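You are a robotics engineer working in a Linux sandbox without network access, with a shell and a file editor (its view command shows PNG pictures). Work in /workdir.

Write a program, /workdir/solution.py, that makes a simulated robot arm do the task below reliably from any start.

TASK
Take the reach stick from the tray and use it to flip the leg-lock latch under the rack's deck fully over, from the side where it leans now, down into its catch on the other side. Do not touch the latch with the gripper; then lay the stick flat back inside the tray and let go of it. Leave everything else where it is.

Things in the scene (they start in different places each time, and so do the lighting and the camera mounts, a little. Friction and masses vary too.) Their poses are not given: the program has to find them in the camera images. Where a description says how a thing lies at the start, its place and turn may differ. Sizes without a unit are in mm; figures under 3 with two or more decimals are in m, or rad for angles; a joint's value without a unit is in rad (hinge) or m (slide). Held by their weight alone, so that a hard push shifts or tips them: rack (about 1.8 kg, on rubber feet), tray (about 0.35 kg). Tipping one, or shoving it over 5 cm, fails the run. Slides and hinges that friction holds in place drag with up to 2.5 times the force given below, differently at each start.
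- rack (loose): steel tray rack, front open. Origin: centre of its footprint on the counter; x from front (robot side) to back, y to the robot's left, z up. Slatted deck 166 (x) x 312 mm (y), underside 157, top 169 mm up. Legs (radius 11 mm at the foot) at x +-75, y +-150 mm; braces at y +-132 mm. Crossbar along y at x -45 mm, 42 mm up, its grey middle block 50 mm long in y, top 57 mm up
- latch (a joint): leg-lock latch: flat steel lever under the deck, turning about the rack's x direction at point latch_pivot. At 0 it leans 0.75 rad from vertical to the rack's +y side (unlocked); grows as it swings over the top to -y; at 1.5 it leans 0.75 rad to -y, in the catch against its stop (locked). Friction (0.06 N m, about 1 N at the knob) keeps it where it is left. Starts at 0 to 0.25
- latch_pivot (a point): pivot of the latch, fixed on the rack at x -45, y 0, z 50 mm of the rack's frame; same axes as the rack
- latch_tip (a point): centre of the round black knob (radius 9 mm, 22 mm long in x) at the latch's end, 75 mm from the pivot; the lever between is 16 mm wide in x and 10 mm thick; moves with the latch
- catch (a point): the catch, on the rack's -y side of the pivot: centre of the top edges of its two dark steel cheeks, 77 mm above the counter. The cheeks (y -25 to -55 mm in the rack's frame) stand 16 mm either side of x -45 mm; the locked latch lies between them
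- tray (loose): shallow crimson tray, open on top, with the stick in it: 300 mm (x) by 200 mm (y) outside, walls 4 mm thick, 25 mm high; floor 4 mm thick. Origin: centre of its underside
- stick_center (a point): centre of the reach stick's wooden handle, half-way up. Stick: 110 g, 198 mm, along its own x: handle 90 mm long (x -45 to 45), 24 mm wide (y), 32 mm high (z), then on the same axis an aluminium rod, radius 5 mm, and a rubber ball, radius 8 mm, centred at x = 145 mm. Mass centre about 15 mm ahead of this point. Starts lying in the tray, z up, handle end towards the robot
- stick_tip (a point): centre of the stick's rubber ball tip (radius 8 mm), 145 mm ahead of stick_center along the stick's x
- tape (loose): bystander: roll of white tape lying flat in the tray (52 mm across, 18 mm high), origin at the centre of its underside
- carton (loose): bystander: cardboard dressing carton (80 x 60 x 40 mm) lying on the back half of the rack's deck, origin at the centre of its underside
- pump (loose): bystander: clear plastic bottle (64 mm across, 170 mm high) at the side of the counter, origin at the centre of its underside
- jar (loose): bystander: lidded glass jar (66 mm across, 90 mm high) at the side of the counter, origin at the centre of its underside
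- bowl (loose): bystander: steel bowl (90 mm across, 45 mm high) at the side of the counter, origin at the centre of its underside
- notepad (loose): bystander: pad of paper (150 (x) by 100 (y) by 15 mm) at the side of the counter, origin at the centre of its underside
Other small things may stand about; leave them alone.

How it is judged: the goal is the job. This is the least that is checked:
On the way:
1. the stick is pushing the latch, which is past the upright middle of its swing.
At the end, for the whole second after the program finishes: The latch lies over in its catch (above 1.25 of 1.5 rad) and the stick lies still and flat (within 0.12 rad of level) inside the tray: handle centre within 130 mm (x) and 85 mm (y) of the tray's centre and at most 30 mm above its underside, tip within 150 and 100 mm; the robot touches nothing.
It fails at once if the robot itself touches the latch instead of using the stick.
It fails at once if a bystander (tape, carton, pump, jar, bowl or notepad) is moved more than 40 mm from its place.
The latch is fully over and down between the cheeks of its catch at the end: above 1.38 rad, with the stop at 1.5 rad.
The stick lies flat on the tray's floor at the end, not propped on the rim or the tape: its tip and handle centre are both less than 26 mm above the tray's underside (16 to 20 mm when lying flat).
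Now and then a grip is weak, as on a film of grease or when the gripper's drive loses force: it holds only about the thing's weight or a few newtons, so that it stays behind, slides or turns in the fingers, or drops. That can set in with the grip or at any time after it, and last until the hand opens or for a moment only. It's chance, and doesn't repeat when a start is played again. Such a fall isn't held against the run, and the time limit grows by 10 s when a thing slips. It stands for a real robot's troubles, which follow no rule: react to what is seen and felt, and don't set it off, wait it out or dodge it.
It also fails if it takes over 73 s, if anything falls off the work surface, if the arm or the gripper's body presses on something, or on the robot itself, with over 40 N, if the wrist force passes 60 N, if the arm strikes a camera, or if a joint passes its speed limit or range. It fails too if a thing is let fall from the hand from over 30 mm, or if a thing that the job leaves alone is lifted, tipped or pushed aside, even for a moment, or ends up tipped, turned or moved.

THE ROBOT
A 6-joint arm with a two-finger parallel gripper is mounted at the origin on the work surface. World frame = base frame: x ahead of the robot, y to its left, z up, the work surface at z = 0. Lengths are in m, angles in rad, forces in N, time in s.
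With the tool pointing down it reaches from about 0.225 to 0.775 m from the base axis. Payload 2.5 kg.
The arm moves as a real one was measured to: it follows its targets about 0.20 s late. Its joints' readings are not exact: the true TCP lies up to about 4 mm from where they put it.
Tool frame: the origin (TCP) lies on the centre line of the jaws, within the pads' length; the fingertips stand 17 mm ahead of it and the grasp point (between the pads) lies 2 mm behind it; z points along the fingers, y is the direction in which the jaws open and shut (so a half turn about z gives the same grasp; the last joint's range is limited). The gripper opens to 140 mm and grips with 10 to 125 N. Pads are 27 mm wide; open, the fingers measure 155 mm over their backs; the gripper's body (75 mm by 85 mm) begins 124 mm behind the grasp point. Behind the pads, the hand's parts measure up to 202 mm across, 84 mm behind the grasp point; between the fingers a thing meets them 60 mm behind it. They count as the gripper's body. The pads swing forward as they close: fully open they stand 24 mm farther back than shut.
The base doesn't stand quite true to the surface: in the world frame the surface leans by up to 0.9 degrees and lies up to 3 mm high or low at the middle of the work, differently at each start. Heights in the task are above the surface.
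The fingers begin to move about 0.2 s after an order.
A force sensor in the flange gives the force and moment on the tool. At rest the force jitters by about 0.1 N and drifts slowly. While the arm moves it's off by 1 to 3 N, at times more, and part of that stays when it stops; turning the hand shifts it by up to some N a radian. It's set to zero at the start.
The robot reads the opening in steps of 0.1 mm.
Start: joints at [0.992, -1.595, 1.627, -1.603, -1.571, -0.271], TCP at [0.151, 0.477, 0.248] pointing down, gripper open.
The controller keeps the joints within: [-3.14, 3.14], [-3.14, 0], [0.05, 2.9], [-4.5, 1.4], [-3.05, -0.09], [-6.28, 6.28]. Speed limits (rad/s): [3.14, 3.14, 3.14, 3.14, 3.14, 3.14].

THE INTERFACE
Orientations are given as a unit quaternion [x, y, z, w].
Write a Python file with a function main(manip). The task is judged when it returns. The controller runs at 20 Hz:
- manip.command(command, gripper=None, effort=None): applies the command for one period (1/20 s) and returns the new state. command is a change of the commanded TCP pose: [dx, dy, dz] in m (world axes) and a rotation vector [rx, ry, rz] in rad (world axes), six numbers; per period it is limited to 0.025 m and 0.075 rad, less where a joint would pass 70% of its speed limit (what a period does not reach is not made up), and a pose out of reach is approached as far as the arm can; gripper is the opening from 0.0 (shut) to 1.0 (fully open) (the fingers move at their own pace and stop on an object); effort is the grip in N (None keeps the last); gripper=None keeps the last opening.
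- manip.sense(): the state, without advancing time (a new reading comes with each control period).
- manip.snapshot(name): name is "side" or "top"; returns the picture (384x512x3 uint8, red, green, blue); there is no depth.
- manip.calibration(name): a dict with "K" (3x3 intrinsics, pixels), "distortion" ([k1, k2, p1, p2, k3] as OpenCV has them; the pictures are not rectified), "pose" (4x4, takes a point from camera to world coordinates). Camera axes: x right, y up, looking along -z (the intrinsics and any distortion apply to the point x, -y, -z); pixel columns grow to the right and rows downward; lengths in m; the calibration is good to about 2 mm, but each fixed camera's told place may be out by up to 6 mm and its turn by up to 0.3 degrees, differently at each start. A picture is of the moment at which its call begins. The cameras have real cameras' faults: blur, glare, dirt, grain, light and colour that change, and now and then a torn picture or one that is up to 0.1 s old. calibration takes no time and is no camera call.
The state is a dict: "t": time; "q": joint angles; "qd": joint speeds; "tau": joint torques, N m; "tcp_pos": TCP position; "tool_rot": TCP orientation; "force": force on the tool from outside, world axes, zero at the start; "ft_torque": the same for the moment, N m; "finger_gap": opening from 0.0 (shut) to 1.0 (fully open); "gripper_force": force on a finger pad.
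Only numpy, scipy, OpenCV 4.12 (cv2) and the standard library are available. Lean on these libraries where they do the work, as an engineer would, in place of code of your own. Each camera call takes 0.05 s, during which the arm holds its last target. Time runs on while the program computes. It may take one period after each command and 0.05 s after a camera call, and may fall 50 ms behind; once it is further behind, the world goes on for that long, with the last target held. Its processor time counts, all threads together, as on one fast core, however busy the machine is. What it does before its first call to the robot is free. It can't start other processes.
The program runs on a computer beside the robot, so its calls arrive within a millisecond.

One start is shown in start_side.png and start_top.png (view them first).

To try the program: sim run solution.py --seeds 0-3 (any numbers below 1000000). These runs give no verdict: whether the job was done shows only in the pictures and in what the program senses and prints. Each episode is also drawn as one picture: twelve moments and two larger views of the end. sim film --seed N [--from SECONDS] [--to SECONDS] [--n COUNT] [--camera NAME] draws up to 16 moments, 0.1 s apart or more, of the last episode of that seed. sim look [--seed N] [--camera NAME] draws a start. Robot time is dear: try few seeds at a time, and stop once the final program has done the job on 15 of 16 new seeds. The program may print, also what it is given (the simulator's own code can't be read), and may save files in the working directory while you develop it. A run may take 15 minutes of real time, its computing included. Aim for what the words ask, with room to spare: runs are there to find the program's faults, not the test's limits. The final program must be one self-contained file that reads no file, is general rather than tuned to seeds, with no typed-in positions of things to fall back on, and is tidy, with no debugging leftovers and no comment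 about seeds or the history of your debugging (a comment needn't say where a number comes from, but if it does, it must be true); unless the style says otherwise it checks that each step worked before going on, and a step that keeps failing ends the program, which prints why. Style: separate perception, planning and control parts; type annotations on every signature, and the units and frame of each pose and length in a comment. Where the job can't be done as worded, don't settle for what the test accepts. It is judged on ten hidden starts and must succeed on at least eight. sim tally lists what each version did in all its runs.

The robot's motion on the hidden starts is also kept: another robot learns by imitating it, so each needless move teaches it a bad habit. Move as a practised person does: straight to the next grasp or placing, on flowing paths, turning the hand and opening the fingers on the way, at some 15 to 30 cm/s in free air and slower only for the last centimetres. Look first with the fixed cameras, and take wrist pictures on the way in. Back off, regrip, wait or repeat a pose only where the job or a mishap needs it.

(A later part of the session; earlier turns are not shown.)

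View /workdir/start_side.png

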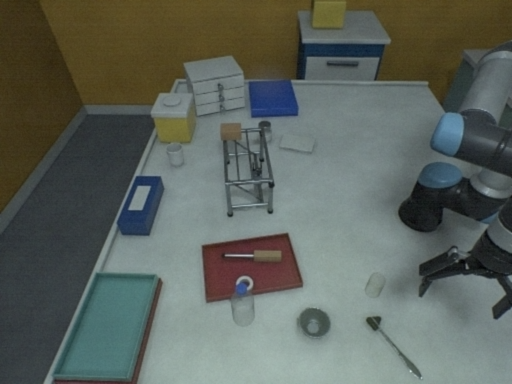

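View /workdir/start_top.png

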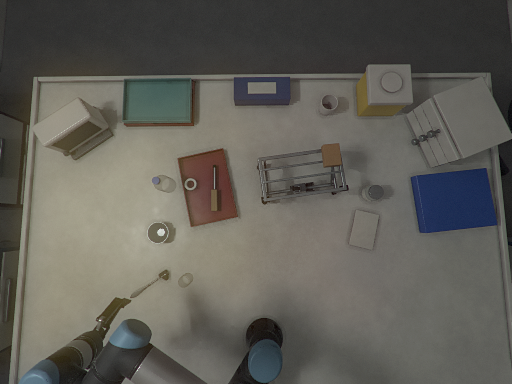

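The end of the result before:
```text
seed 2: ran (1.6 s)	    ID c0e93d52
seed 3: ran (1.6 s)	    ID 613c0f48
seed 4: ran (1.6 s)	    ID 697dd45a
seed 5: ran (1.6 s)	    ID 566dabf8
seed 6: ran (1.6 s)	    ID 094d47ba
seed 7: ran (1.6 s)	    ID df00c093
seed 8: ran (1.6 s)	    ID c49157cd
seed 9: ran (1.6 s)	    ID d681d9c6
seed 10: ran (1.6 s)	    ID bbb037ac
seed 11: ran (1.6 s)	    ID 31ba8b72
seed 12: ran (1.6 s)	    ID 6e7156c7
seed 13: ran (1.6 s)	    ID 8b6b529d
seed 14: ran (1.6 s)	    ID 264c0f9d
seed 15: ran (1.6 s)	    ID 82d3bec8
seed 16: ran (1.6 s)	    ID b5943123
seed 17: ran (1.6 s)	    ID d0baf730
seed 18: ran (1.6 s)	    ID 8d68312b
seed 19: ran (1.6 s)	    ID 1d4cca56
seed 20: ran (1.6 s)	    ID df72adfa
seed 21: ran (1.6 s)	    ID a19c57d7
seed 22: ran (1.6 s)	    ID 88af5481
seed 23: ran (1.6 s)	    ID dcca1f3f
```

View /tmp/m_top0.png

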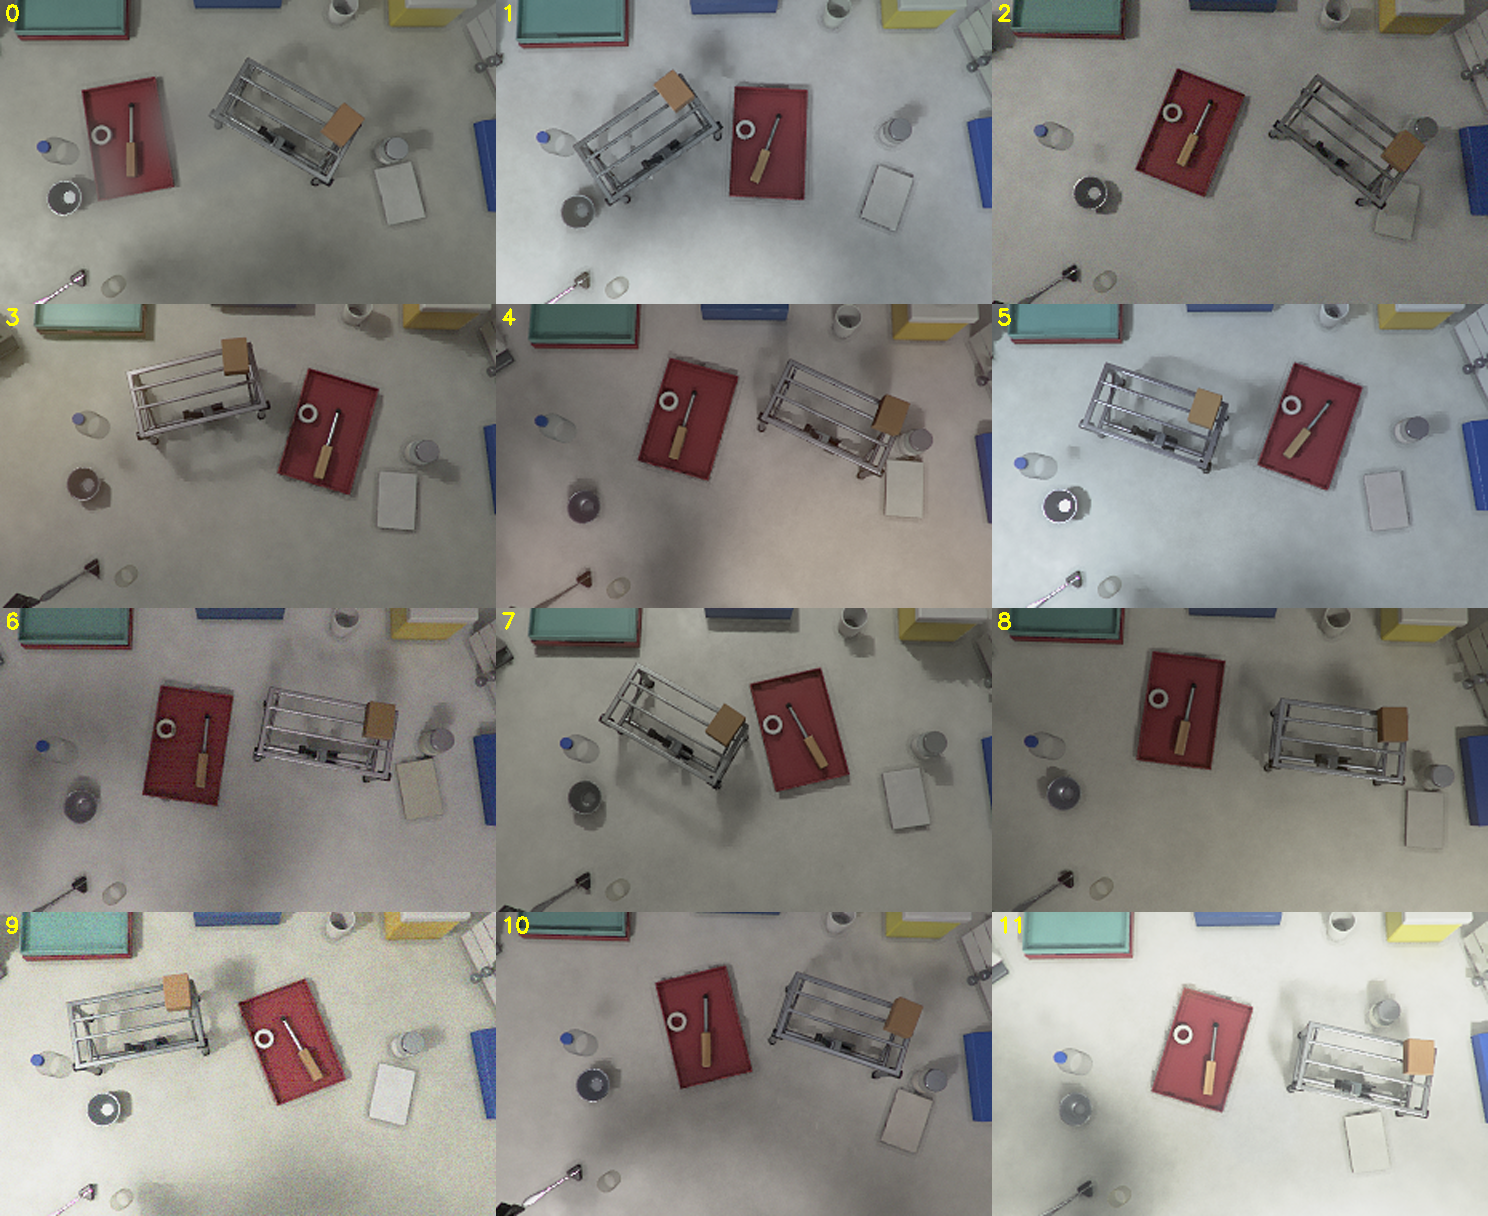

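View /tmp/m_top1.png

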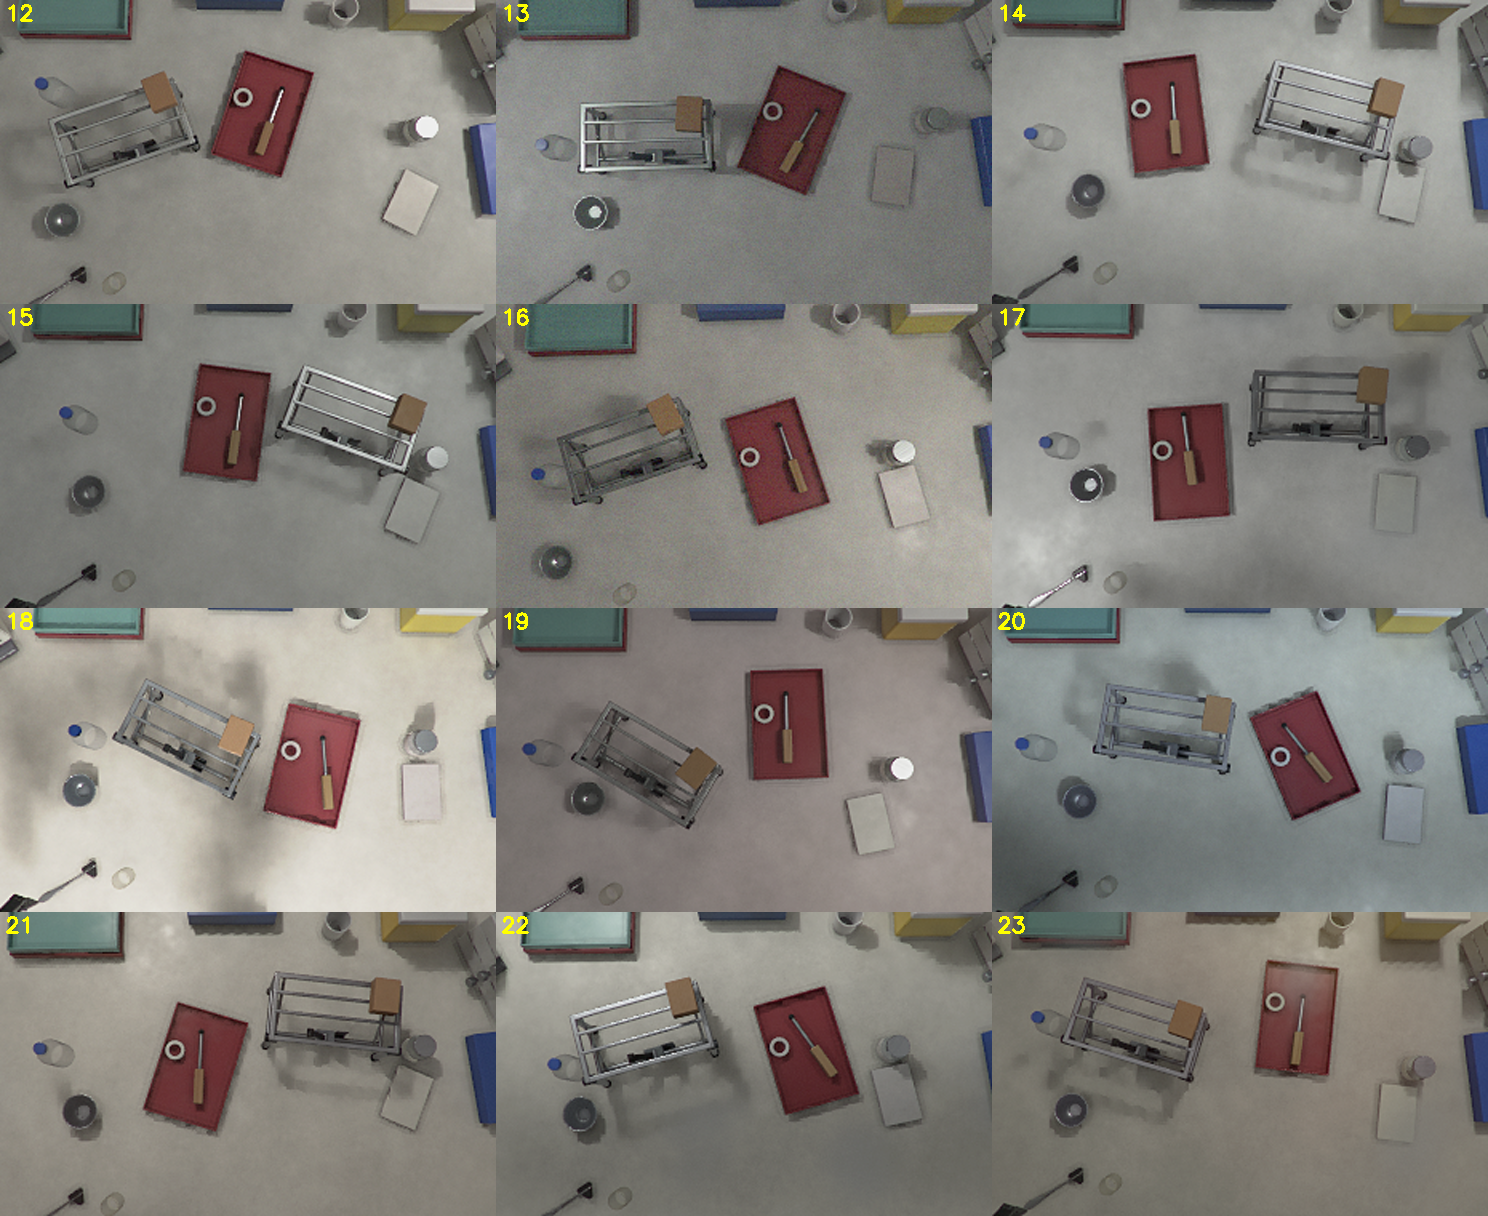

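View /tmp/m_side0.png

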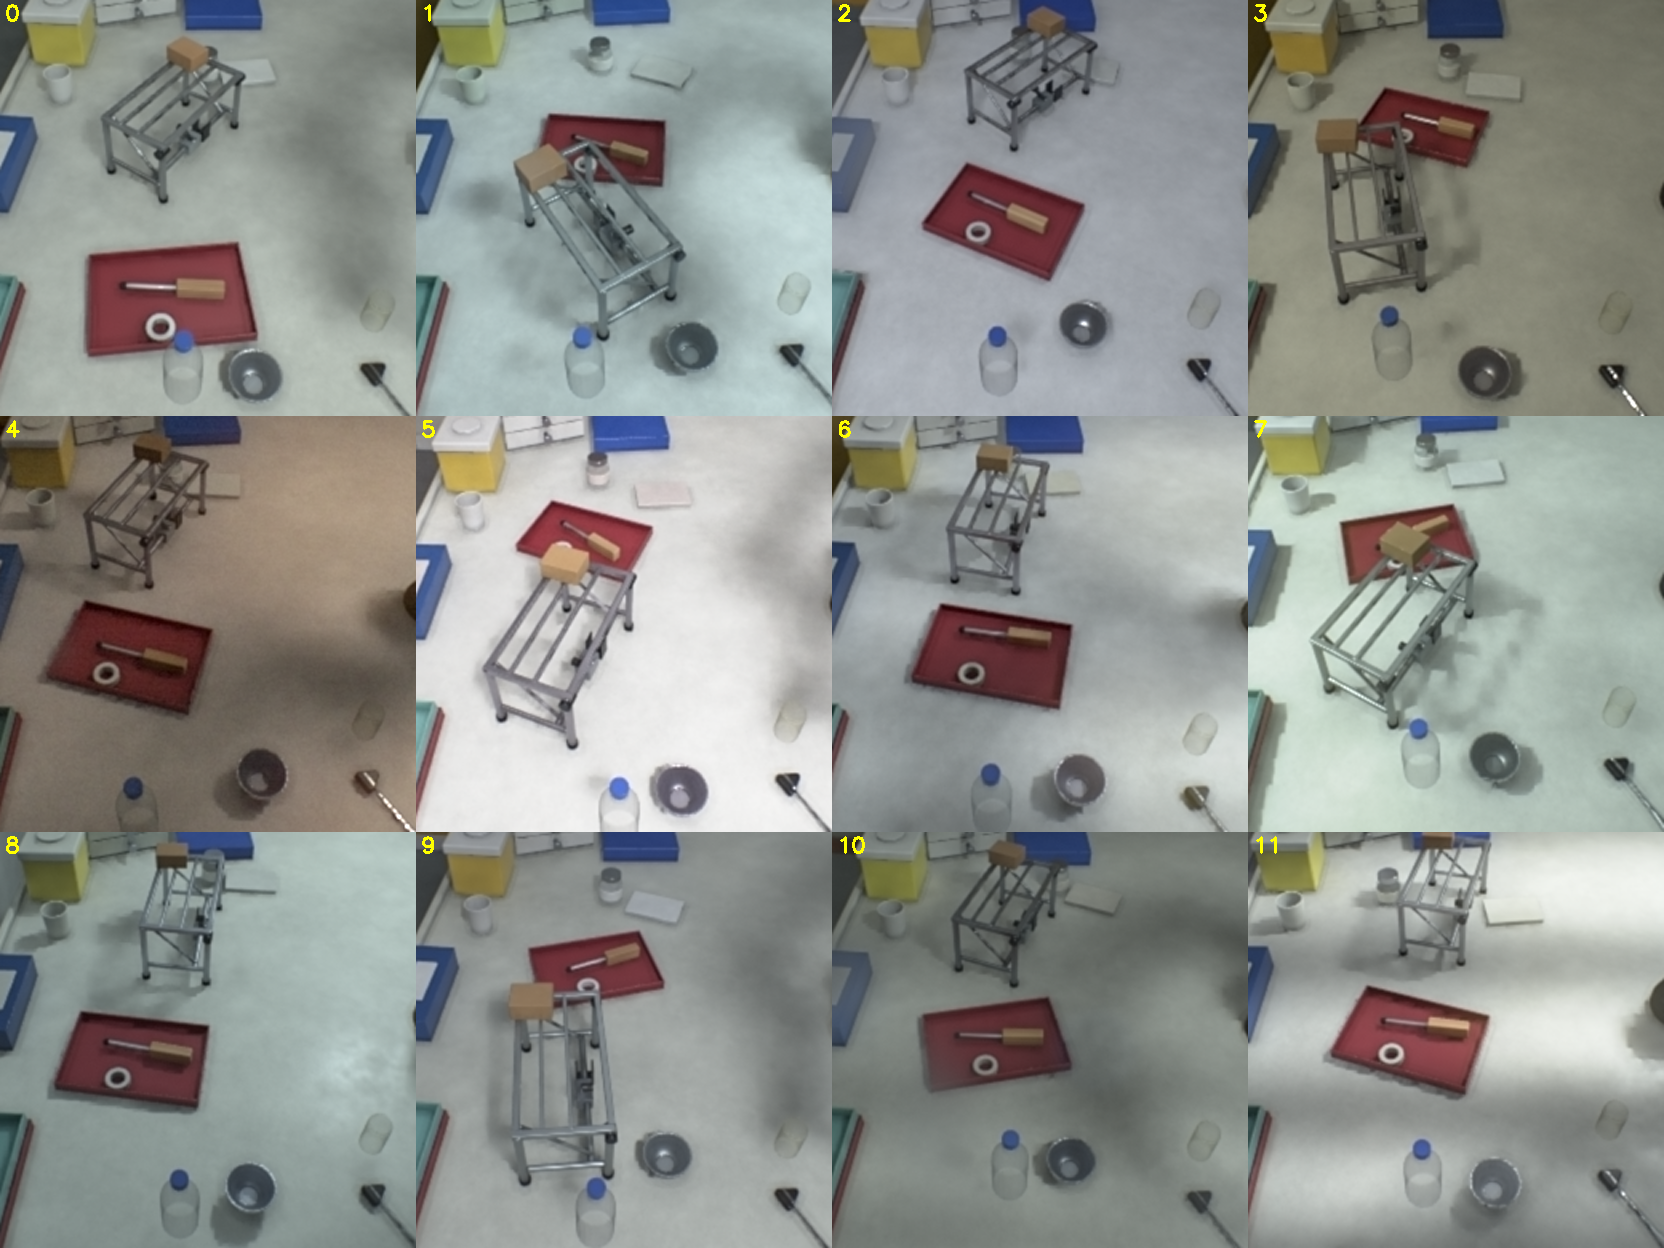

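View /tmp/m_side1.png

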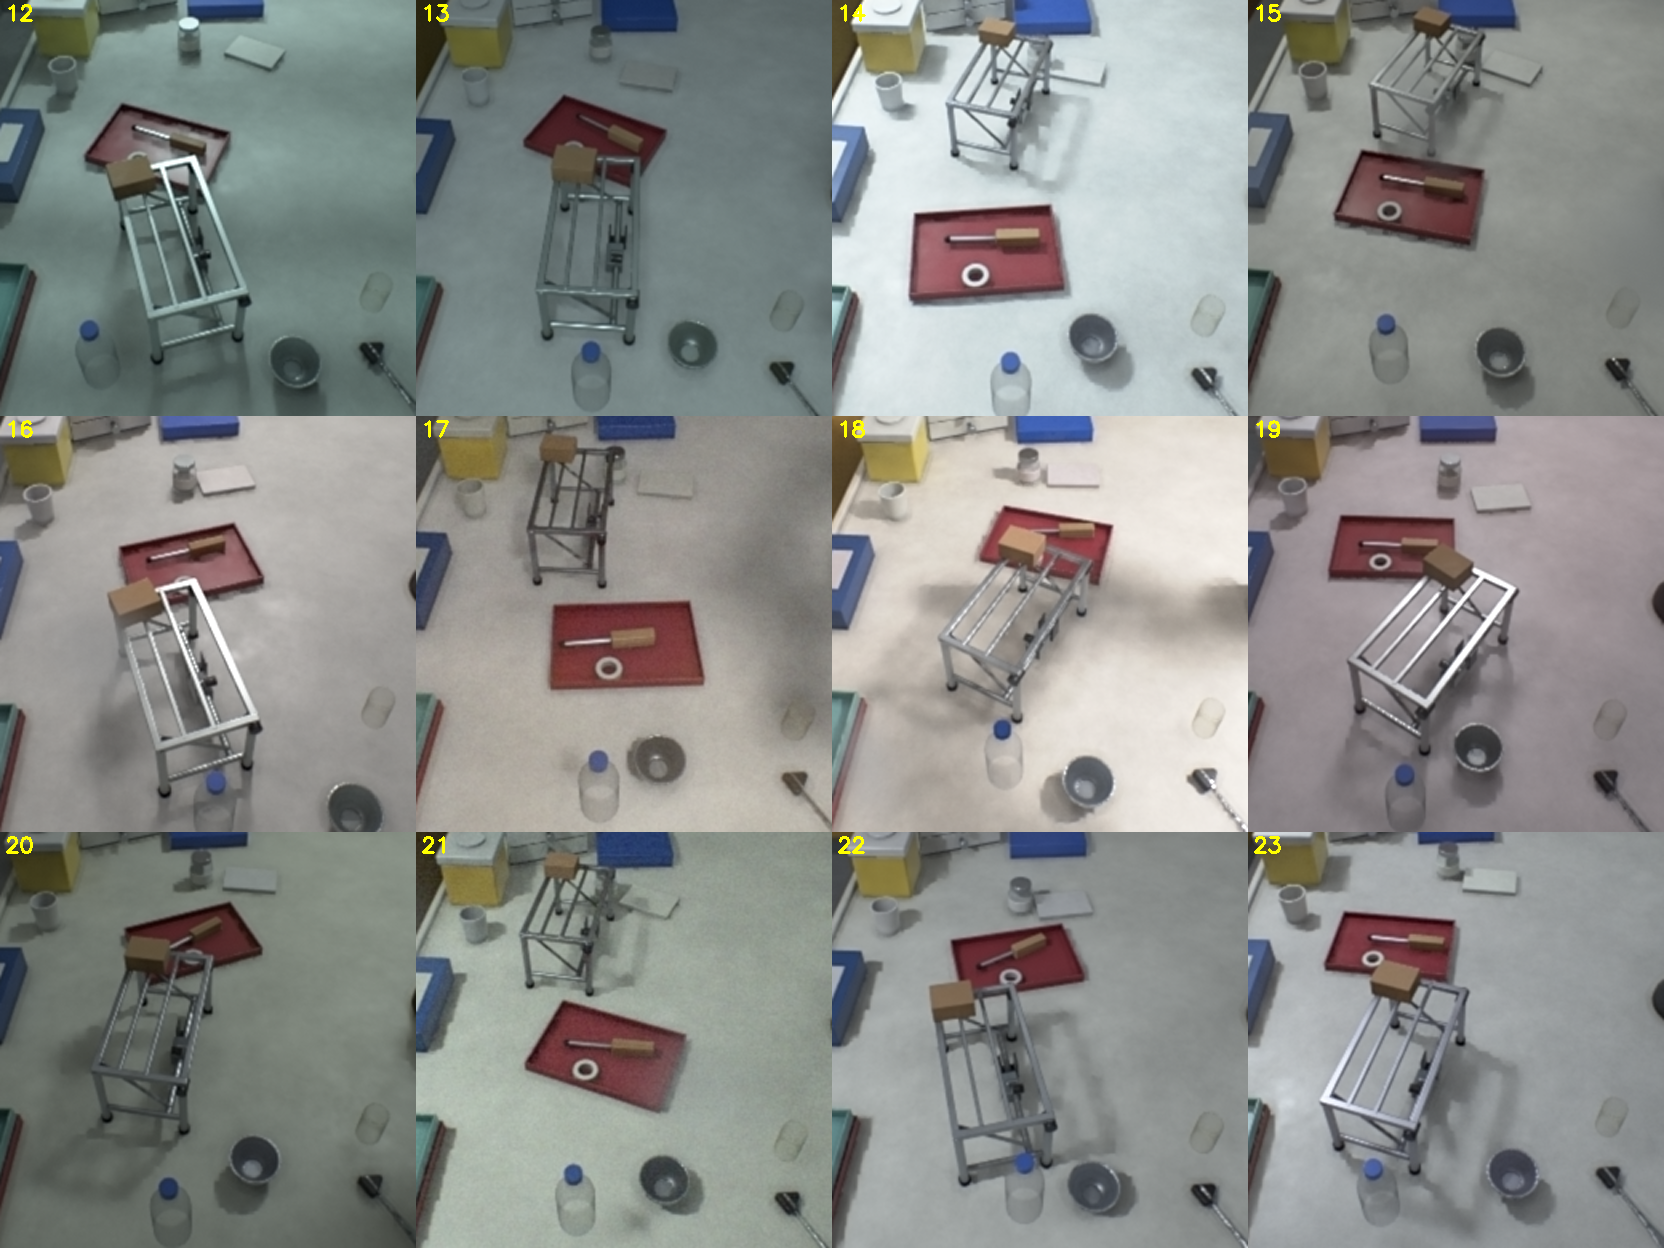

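```bash
cd /workdir; cat > dev/common.py <<'E'
import pickle,cv2,numpy as np
def load(s): return pickle.load(open(f'/workdir/data/s{s}.pkl','rb'))
E
python3 - <<'E'
import sys; sys.path.insert(0,'dev')
from common import *
t=[]
for s,n,x,y in [(7,'side',170,165),(19,'side',195,180),(5,'side',170,180),(22,'side',180,180),(7,'top',165,115),(11,'top',285,140)]:
    d=load(s); im=np.mean(d[n],0)[y:y+135,x:x+125,::-1]
    im=np.clip(im*200/np.percentile(im,80),0,255).astype(np.uint8)
    t.append(cv2.resize(im,None,fx=5,fy=5,interpolation=cv2.INTER_CUBIC))
cv2.imwrite('/tmp/z.png',np.vstack([np.hstack(t[:3]),np.hstack(t[3:])]))
for s in range(24):
    d=load(s)
    print(s,[ [round(float(np.abs(d[n][i].astype(float)-d[n][(i+1)%3]).mean()),1) for i in range(3)] for n in ('top','side')], d['cal']['top']['pose'][:3,3].round(3), d['cal']['side']['pose'][:3,3].round(3))
E
```

View /tmp/z.png

```text
0 [[1.3, 1.3, 1.2], [0.6, 0.4, 0.6]] [ 4.630e-01 -1.000e-03  1.255e+00] [0.556 0.813 0.928]
1 [[2.1, 1.2, 1.7], [4.8, 2.4, 4.7]] [0.46  0.021 1.276] [0.567 0.837 0.934]
2 [[5.4, 5.2, 5.8], [0.5, 0.5, 0.6]] [0.452 0.023 1.281] [0.55  0.829 0.964]
3 [[2.7, 3.0, 2.0], [0.6, 3.6, 3.6]] [0.45  0.015 1.276] [0.522 0.841 0.919]
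4 [[3.5, 3.5, 5.6], [2.8, 2.7, 3.9]] [0.458 0.011 1.28 ] [0.579 0.81  0.949]
5 [[1.1, 1.1, 1.1], [1.1, 0.8, 1.2]] [0.456 0.015 1.264] [0.538 0.821 0.948]
6 [[6.4, 6.7, 7.6], [5.7, 5.7, 9.3]] [0.496 0.002 1.27 ] [0.566 0.821 0.937]
7 [[1.3, 1.7, 1.8], [2.8, 2.7, 3.5]] [ 0.434 -0.004  1.257] [0.532 0.806 0.949]
8 [[5.0, 4.5, 7.8], [0.5, 1.4, 1.4]] [0.482 0.03  1.271] [0.575 0.825 0.957]
9 [[9.4, 9.4, 9.4], [1.2, 1.0, 1.7]] [0.468 0.026 1.279] [0.579 0.843 0.936]
10 [[1.8, 1.8, 1.8], [5.4, 5.3, 8.8]] [0.495 0.005 1.286] [0.581 0.836 0.962]
11 [[13.8, 14.5, 23.5], [17.1, 18.6, 29.0]] [0.444 0.018 1.281] [0.557 0.824 0.954]
12 [[2.0, 2.3, 2.3], [6.7, 6.9, 11.3]] [0.451 0.038 1.266] [0.53  0.845 0.947]
13 [[5.6, 5.6, 5.6], [1.1, 1.1, 0.6]] [0.491 0.012 1.281] [0.552 0.823 0.954]
14 [[9.8, 10.5, 16.0], [2.3, 2.0, 1.9]] [0.467 0.027 1.27 ] [0.541 0.823 0.932]
15 [[1.7, 2.4, 2.0], [1.8, 2.5, 2.5]] [0.449 0.009 1.276] [0.548 0.822 0.955]
16 [[5.4, 5.4, 5.4], [2.1, 2.1, 0.7]] [0.457 0.006 1.279] [0.575 0.816 0.92 ]
17 [[3.1, 3.3, 4.9], [2.5, 2.5, 3.1]] [0.479 0.017 1.265] [0.548 0.802 0.932]
18 [[2.5, 1.9, 1.9], [1.4, 2.7, 1.5]] [ 4.490e-01 -1.000e-03  1.276e+00] [0.533 0.829 0.955]
19 [[1.2, 1.2, 1.2], [5.6, 5.4, 0.5]] [0.467 0.002 1.273] [0.548 0.816 0.946]
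20 [[16.2, 16.4, 27.2], [4.7, 0.6, 5.1]] [0.466 0.049 1.28 ] [0.536 0.82  0.922]
21 [[1.6, 1.7, 2.0], [2.6, 2.7, 2.7]] [0.494 0.045 1.267] [0.561 0.841 0.933]
22 [[10.6, 11.6, 18.4], [1.7, 1.8, 1.2]] [0.457 0.013 1.251] [0.559 0.826 0.935]
23 [[1.3, 2.3, 2.3], [1.5, 1.5, 2.2]] [0.46  0.033 1.288] [0.536 0.825 0.944]
```

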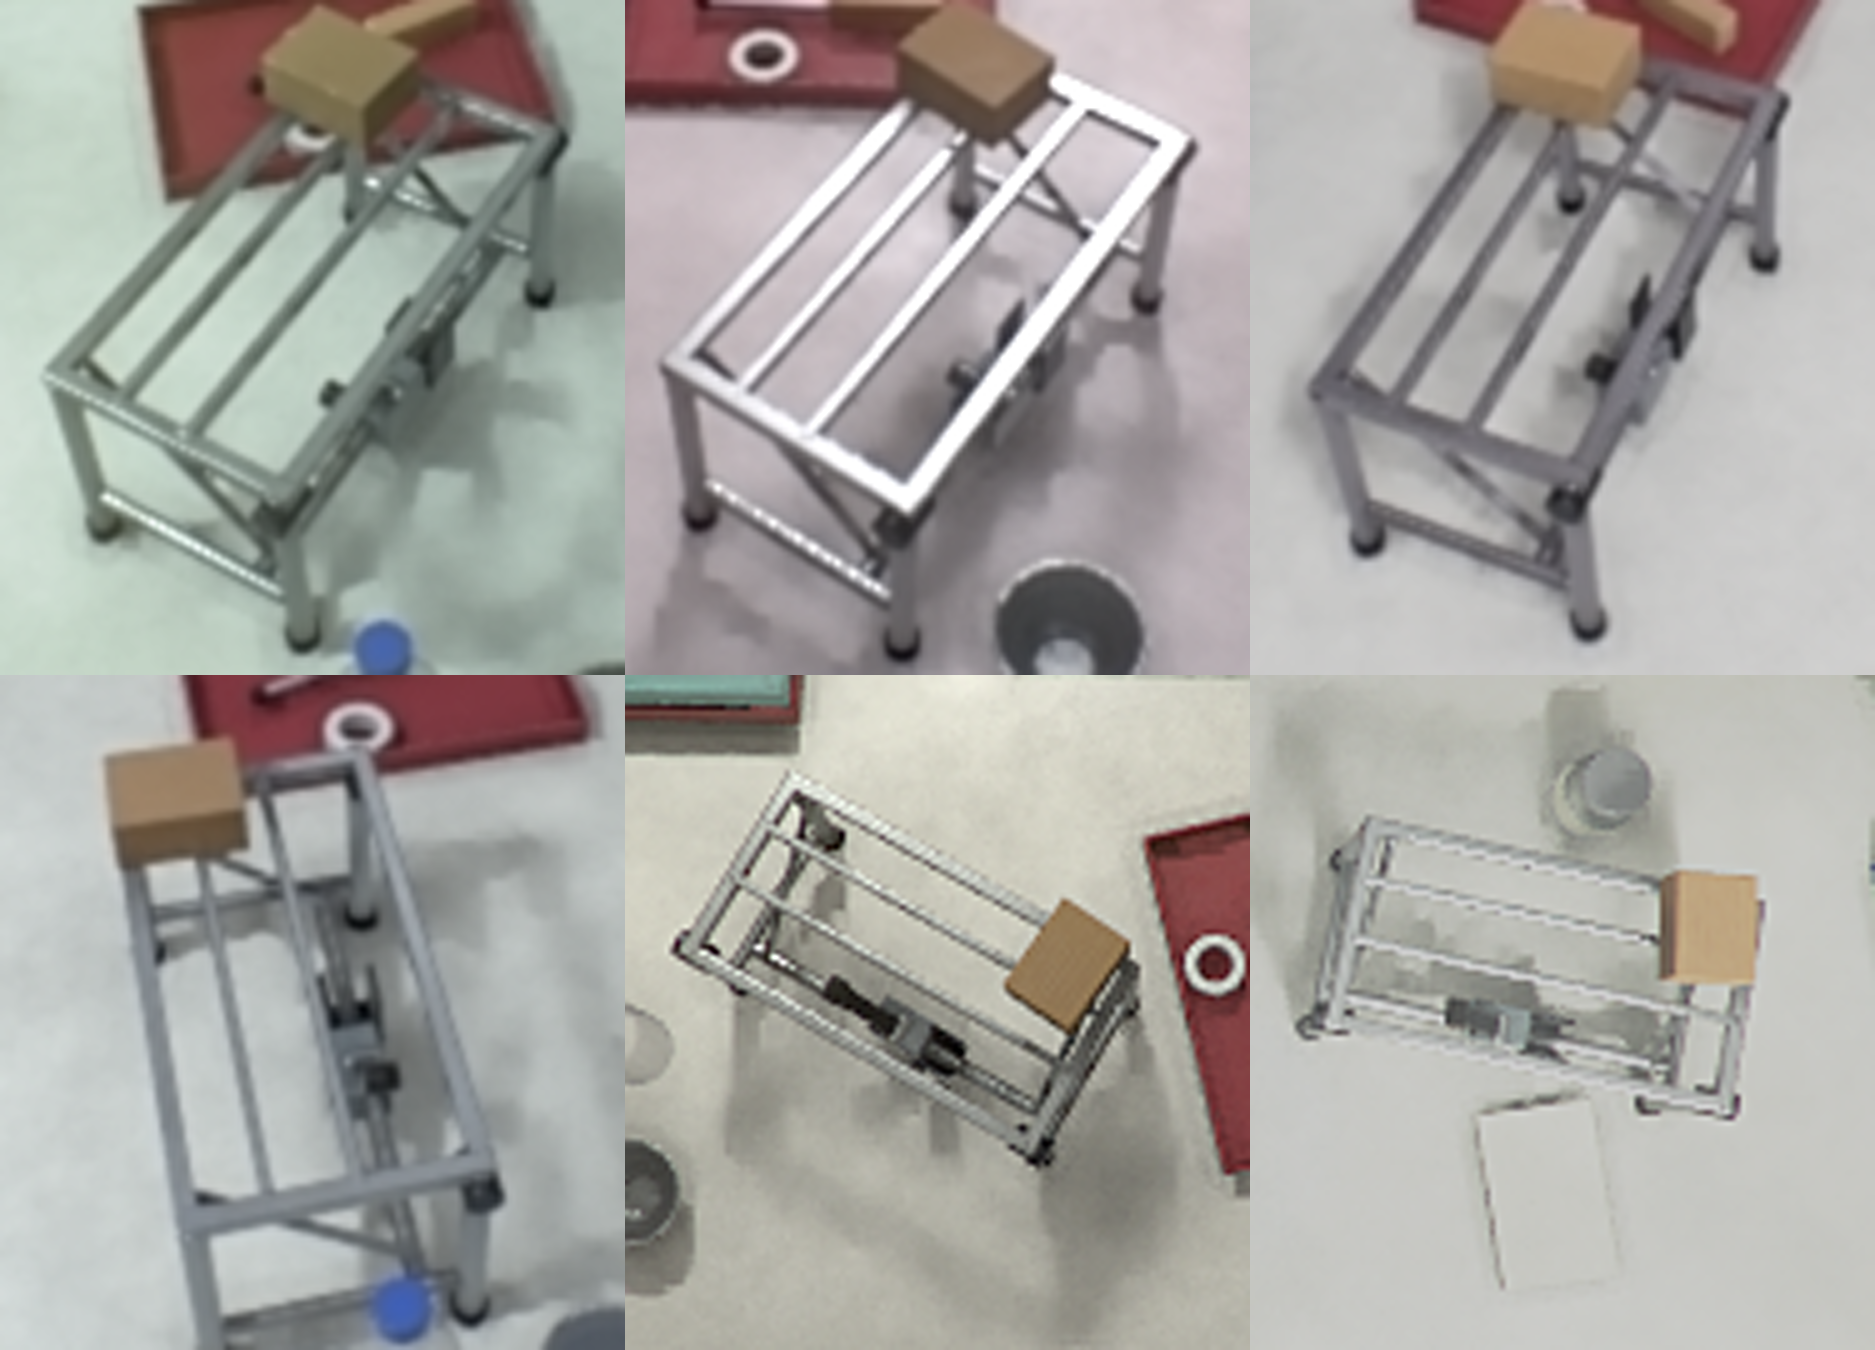

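```bash
cd /workdir; cat > dev/p0.py <<'E'
import sys,time; sys.path.insert(0,'/workdir/dev')
from common import *
from scipy.optimize import minimize
cv2.setNumThreads(1)
class Cam:
    def __init__(s,c):
        s.K=np.array(c['K']); T=np.array(c['pose'])@np.diag([1,-1,-1,1.]); s.eye=T[:3,3]
        s.P=s.K@np.linalg.inv(T)[:3]
        s.maps=cv2.initUndistortRectifyMap(s.K,np.array(c['distortion']),None,s.K,(512,384),cv2.CV_32FC1)
    def proj(s,p):
        h=p@s.P[:,:3].T+s.P[:,3]; return h[...,:2]/h[...,2:]
    def rect(s,im): return cv2.remap(im.astype(np.float32),*s.maps,cv2.INTER_CUBIC,borderMode=cv2.BORDER_REPLICATE)
    def ortho(s,im,pose,z,x0,y0,nx,ny,res):
        x,y,a=pose; c,si=np.cos(a),np.sin(a)
        A=np.array([[c,-si,x],[si,c,y],[0,0,z],[0,0,1]])@np.array([[res,0,x0],[0,res,y0],[0,0,1]])
        return cv2.warpPerspective(im,s.P@A,(nx,ny),flags=cv2.INTER_LINEAR|cv2.WARP_INVERSE_MAP,borderMode=cv2.BORDER_REPLICATE)
def coarse(cam,im):
    res=.004; g=np.log(im.mean(2)+10)
    o=cam.ortho(g,(0,0,0),.165,.15,-.65,200,325,res)
    gx=cv2.Sobel(o,cv2.CV_32F,1,0); gy=cv2.Sobel(o,cv2.CV_32F,0,1)
    m=np.hypot(gx,gy); w=1/(m**2+(3*np.median(m))**2)
    f=cv2.GaussianBlur(np.dstack([(gx*gx-gy*gy)*w,2*gx*gy*w]),(0,0),1.0)
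    best=[]
    for a in np.arange(-1.5,1.5,.05):
        R=np.array([[np.cos(a),-np.sin(a)],[np.sin(a),np.cos(a)]])
        t=np.zeros((95,95,2),np.float32)
        for (p,q,sg) in [((x,-.15),(x,.15),1) for x in(-.075,-.025,.025,.075)]+[((-.075,y),(.075,y),-1) for y in(-.15,.15)]:
            P=(np.array([p,q])@R.T/res+47)*16
            cv2.line(t,tuple(P[0].astype(int)),tuple(P[1].astype(int)),(sg*np.cos(2*a),sg*np.sin(2*a)),2,8,4)
        r=cv2.matchTemplate(f,t,cv2.TM_CCORR)/np.sqrt((t**2).sum(2)).sum()
        _,v,_,l=cv2.minMaxLoc(r); best.append((v,.15+(l[0]+47)*res,-.65+(l[1]+47)*res,a))
    best.sort(reverse=True)
    b=best[0]; sec=[c for c in best if abs(c[3]-b[3])>.3][0]
    return b,sec
if __name__=='__main__':
  acc=[];acc2=[];out={}
  for s in range(24):
    d=load(s); cam=Cam(d['cal']['top']); im=cam.rect(np.mean(d['top'],0))
    t=time.process_time(); b,sec=coarse(cam,im); print(s,np.round(b,3),np.round(sec,3),round(time.process_time()-t,3))
    out[s]=b[1:]
    o=cam.ortho(im,b[1:],.165,-.12,-.2,160,266,.0015); acc.append(np.clip(o*170/np.percentile(o,80),0,255)[:,:,::-1])
  pickle.dump(out,open('/tmp/coarse.pkl','wb'))
  cv2.imwrite('/tmp/z.png',np.vstack([np.hstack(acc[i:i+8]) for i in (0,8,16)]))
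E
python3 dev/p0.py
```

View /tmp/z.png

```text
0 [ 0.391  0.654 -0.114 -0.55 ] [ 0.239  0.606  0.326 -1.35 ] 1.289
1 [0.43  0.61  0.234 0.6  ] [ 0.27   0.578 -0.062  1.35 ] 1.283
2 [ 0.473  0.606 -0.29  -0.65 ] [0.295 0.594 0.094 1.25 ] 1.288
3 [0.489 0.71  0.134 0.25 ] [ 0.319  0.59  -0.19   1.35 ] 1.299
4 [ 0.378  0.678 -0.218 -0.45 ] [0.28  0.662 0.146 1.35 ] 1.288
5 [ 0.424  0.67   0.186 -0.3  ] [ 0.288  0.61  -0.17   1.15 ] 1.295
6 [ 0.423  0.65  -0.214 -0.15 ] [0.212 0.606 0.006 1.4  ] 1.295
7 [ 0.399  0.658  0.166 -0.45 ] [ 0.266  0.63  -0.118 -1.3  ] 1.304
8 [ 0.418  0.626 -0.27  -0.1  ] [0.287 0.666 0.114 1.45 ] 1.302
9 [0.431 0.686 0.262 0.15 ] [ 0.277  0.638 -0.102 -1.25 ] 1.304
10 [ 0.361  0.654 -0.278 -0.35 ] [ 0.281  0.614  0.078 -1.4  ] 1.304
11 [ 0.38   0.558 -0.302 -0.2  ] [0.291 0.582 0.094 1.35 ] 1.301
12 [0.42  0.614 0.29  0.35 ] [ 0.291  0.634 -0.05   1.35 ] 1.299
13 [0.454 0.614 0.234 0.   ] [ 0.247  0.598 -0.126  1.25 ] 1.3
14 [ 0.523  0.654 -0.238 -0.25 ] [ 0.304  0.606  0.15  -1.35 ] 1.323
15 [ 0.55   0.654 -0.25  -0.35 ] [0.315 0.61  0.07  1.35 ] 1.307
16 [0.398 0.598 0.282 0.3  ] [ 0.268  0.538 -0.082 -1.3  ] 1.311
17 [ 0.534  0.682 -0.182  0.   ] [ 0.281  0.65  -0.178 -0.3  ] 1.306
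18 [ 0.374  0.606  0.146 -0.4  ] [ 0.276  0.542 -0.154  1.45 ] 1.307
19 [ 0.381  0.578  0.206 -0.5  ] [ 0.288  0.642 -0.13  -1.5  ] 1.298
20 [ 0.412  0.642  0.146 -0.15 ] [ 0.238  0.59  -0.162 -1.1  ] 1.355
21 [ 0.58   0.71  -0.242 -0.1  ] [ 0.312  0.678 -0.238 -0.4  ] 1.354
22 [0.477 0.646 0.238 0.25 ] [0.258 0.642 0.222 0.55 ] 1.324
23 [ 0.459  0.642  0.242 -0.25 ] [ 0.265  0.634 -0.138  1.45 ] 1.318
/workdir/dev/p0.py:18: RuntimeWarning: invalid value encountered in log
  res=.004; g=np.log(im.mean(2)+10)
[ WARN:0@32.226] global loadsave.cpp:1063 imwrite_ Unsupported depth image for selected encoder is fallbacked to CV_8U.
```

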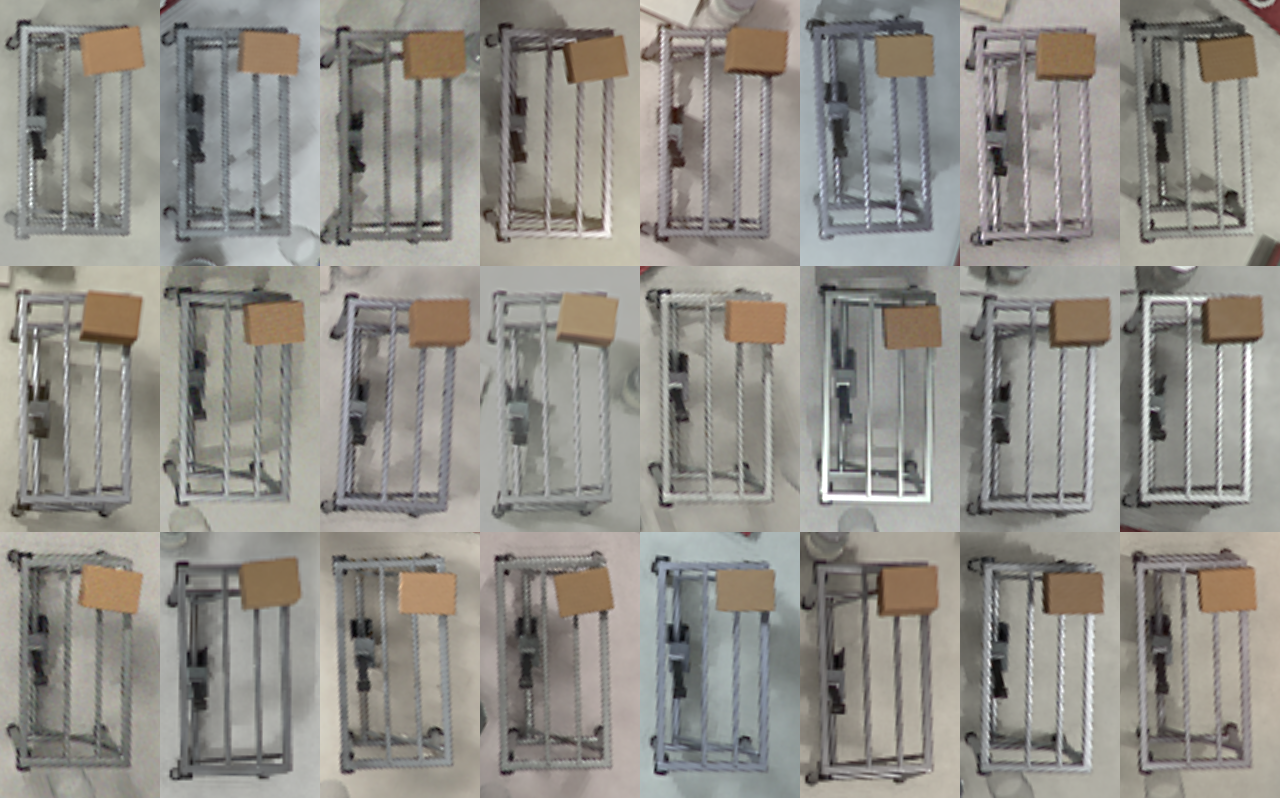

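```bash
cd /workdir; cat > dev/p1.py <<'E'
from p0 import *
from scipy.ndimage import map_coordinates
co=pickle.load(open('/tmp/coarse.pkl','rb'))
def bars(m):
    B=[]
    for x in(-1,1):
        B.append(((x*m['rx'],-.14,.163),(x*m['rx'],.14,.163),m['rw'],.006))
        B.append(((x*m['sx'],-.14,m['sz']),(x*m['sx'],.14,m['sz']),m['sw'],m['sh']))
        B.append(((-.065,x*m['ey'],.163),(.065,x*m['ey'],.163),m['ew'],.006))
        B.append(((-.06,x*.15,m['lz']),(.06,x*.15,m['lz']),m['lr'],None))
        for y in(-1,1): B.append(((x*.075,y*.15,.02),(x*.075,y*.15,.14),m['leg'],None))
    B.append(((-.045,-.125,.042),(-.045,.125,.042),m['cr'],None))
    return B
M=dict(rx=.075,rw=.008,sx=.025,sz=.165,sw=.004,sh=.004,ey=.15,ew=.006,lz=.035,lr=.005,leg=.009,cr=.005)
def tf(p,pts):
    c,s=np.cos(p[2]),np.sin(p[2]); return pts@np.array([[c,s,0],[-s,c,0],[0,0,1]])+[p[0],p[1],0]
def probes(m,eye):
    I=[];O=[]
    for a,b,w,h in bars(m):
        a=np.array(a);b=np.array(b);L=np.linalg.norm(b-a);t=(b-a)/L
        n=max(1,round(L/.045))*6
        P=a+np.outer((np.arange(n)+.5)/n,b-a)
        N=np.cross(t,eye-P);N/=np.linalg.norm(N,axis=1,keepdims=True)
        r=w if h is None else (w*np.hypot(N[:,0],N[:,1])+h*abs(N[:,2]))[:,None]
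        for sg in(-1,1): I.append(P+sg*N*(r-.002));O.append(P+sg*N*(r+.002))
    return np.vstack(I),np.vstack(O)
def samp(g,uv): return map_coordinates(g,[uv[:,1],uv[:,0]],order=1)
def score(cam,g,pr,p):
    d=(samp(g,cam.proj(tf(p,pr[0])))-samp(g,cam.proj(tf(p,pr[1])))).reshape(-1,6).mean(1)
    return np.log1p((d/.04)**2).mean()
def eye_in(cam,p):
    c,s=np.cos(p[2]),np.sin(p[2]); return (cam.eye-[p[0],p[1],0])@np.array([[c,-s,0],[s,c,0],[0,0,1]])
data=[]
for s in range(24):
    d=load(s)
    for n in('top','side'):
        cam=Cam(d['cal'][n]); im=cam.rect(np.mean(d[n],0)); g=cv2.GaussianBlur(np.log(np.maximum(im.mean(2),0)+10),(0,0),.5)
        data.append([s,n,cam,g,np.array(co[s]),im])
def fitall(first):
  for e in data:
    s,n,cam,g,p,_=e; pr=probes(M,eye_in(cam,p))
    if first:
        if n=='side': p=data[2*s][4]
        c=[p+[a,b,t] for a in np.arange(-.012,.0121,.003) for b in np.arange(-.018,.0181,.003) for t in ((-.02,0,.02) if n=='top' else (0,))]
        p=max(c,key=lambda q:score(cam,g,pr,q))
    r=minimize(lambda q:-score(cam,g,pr,q),p,method='Nelder-Mead',options=dict(initial_simplex=p+np.vstack([np.zeros(3),np.diag([.002,.002,.01])]),xatol=1e-4,fatol=1e-4))
    e[4]=r.x
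fitall(True)
for it in range(2):
  for k in M:
    vs=M[k]+np.arange(-4,5)*(.0005 if k!='lz' else .002); row=[]
    for cn in('top','side'):
      row.append([np.mean([score(e[2],e[3],probes({**M,k:v},eye_in(e[2],e[4])),e[4]) for e in data if e[1]==cn]) for v in vs])
    print(k,[round(vs[np.argmax(r)],4) for r in row]); M[k]=vs[np.argmax(np.sum(row,0))]
  fitall(False)
print(M)
for s in range(24): print(s,np.round(data[2*s][4],3),np.round((data[2*s+1][4]-data[2*s][4])*1000,1))
pickle.dump({s:(data[2*s][4],data[2*s+1][4]) for s in range(24)},open('/tmp/fine.pkl','wb'))
A=np.mean([e[2].ortho(e[5]/np.percentile(e[5],70)*170,e[4],.166,-.12,-.2,480,800,.0005) for e in data if e[1]=='top'],0)
def plane(e,o,u,v,nx,ny):
    G=np.array(o)+np.arange(nx)[None,:,None]*np.array(u)+np.arange(ny)[:,None,None]*np.array(v)
    uv=e[2].proj(tf(e[4],G)).astype(np.float32); return cv2.remap(e[5]/np.percentile(e[5],70)*170,uv,None,cv2.INTER_CUBIC)
B=np.mean([plane(e,(-.12,.15,.3),(.0005,0,0),(0,0,-.0005),480,800) for e in data if e[1]=='side'],0)
C=np.mean([e[2].ortho(e[5]/np.percentile(e[5],70)*170,e[4],.07,-.12,-.2,480,800,.0005) for e in data if e[1]=='top'],0)
cv2.imwrite('/tmp/z.png',np.clip(np.hstack([A,B,C])[:,:,::-1],0,255).astype(np.uint8))
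E
cd dev; time python3 p1.py
```

View /tmp/z.png

```text
rx [np.float64(0.075), np.float64(0.0755)]
rw [np.float64(0.0075), np.float64(0.006)]
sx [np.float64(0.025), np.float64(0.025)]
sz [np.float64(0.165), np.float64(0.165)]
sw [np.float64(0.0035), np.float64(0.004)]
sh [np.float64(0.0025), np.float64(0.0035)]
ey [np.float64(0.1505), np.float64(0.15)]
ew [np.float64(0.006), np.float64(0.0055)]
lz [np.float64(0.037), np.float64(0.035)]
lr [np.float64(0.005), np.float64(0.005)]
leg [np.float64(0.009), np.float64(0.008)]
cr [np.float64(0.005), np.float64(0.005)]
rx [np.float64(0.0755), np.float64(0.0765)]
rw [np.float64(0.007), np.float64(0.005)]
sx [np.float64(0.025), np.float64(0.025)]
sz [np.float64(0.1655), np.float64(0.166)]
sw [np.float64(0.004), np.float64(0.0045)]
sh [np.float64(0.003), np.float64(0.003)]
ey [np.float64(0.1505), np.float64(0.1505)]
ew [np.float64(0.006), np.float64(0.0055)]
lz [np.float64(0.037), np.float64(0.037)]
lr [np.float64(0.005), np.float64(0.0045)]
leg [np.float64(0.0085), np.float64(0.008)]
cr [np.float64(0.005), np.float64(0.005)]
{'rx': np.float64(0.076), 'rw': np.float64(0.006500000000000001), 'sx': np.float64(0.025), 'sz': np.float64(0.166), 'sw': np.float64(0.004), 'sh': np.float64(0.003), 'ey': np.float64(0.1505), 'ew': np.float64(0.0055), 'lz': np.float64(0.037000000000000005), 'lr': np.float64(0.0045000000000000005), 'leg': np.float64(0.008499999999999999), 'cr': np.float64(0.005)}
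0 [ 0.649 -0.128 -0.541] [-13.2  17.3  10.4]
1 [0.613 0.23  0.596] [ -5.2 -13.8  -4.5]
2 [ 0.603 -0.284 -0.639] [ -0.3   8.4 -15.1]
3 [0.708 0.13  0.263] [-5.7 14.6  4.2]
4 [ 0.681 -0.218 -0.438] [-9.9 -3.3  9. ]
5 [ 0.663  0.18  -0.296] [  1.6  -3.4 -15.1]
6 [ 0.65  -0.217 -0.175] [-9.4  2.2 -7.3]
7 [ 0.656  0.165 -0.456] [ -3.8  -3.5 -63.2]
8 [ 0.622 -0.272 -0.105] [-7.4 -5.3  9. ]
9 [0.678 0.261 0.147] [-5.8 -1.2 20.8]
10 [ 0.658 -0.272 -0.338] [-8.6  8.5 44.5]
11 [ 0.556 -0.306 -0.232] [ 3.7 -7.2 14.9]
12 [0.617 0.289 0.383] [ -4.8  -5.3 -34.4]
13 [ 0.619  0.232 -0.019] [ -5.8 -16.3  31.1]
14 [ 0.656 -0.235 -0.235] [  4.1 -10.3   0.1]
15 [ 0.652 -0.256 -0.364] [-7.4 11.8 20.2]
16 [0.593 0.276 0.324] [  6.2  -2.6 -19.4]
17 [ 0.674 -0.176 -0.014] [  7.8 -16.7   1.8]
18 [ 0.595  0.145 -0.409] [ 4.6 -0.6  2.3]
19 [ 0.569  0.211 -0.491] [  0.1  -4.  -30.6]
20 [ 0.631  0.15  -0.147] [ 5.3 -5.8  0.7]
21 [ 0.71  -0.258 -0.119] [-7.6 18.  -2.7]
22 [0.643 0.243 0.266] [-2.5 -4.  10. ]
23 [ 0.634  0.245 -0.256] [ -3.6  -6.2 -10.2]

real	0m23.331s
user	0m21.692s
sys	0m2.218s
```

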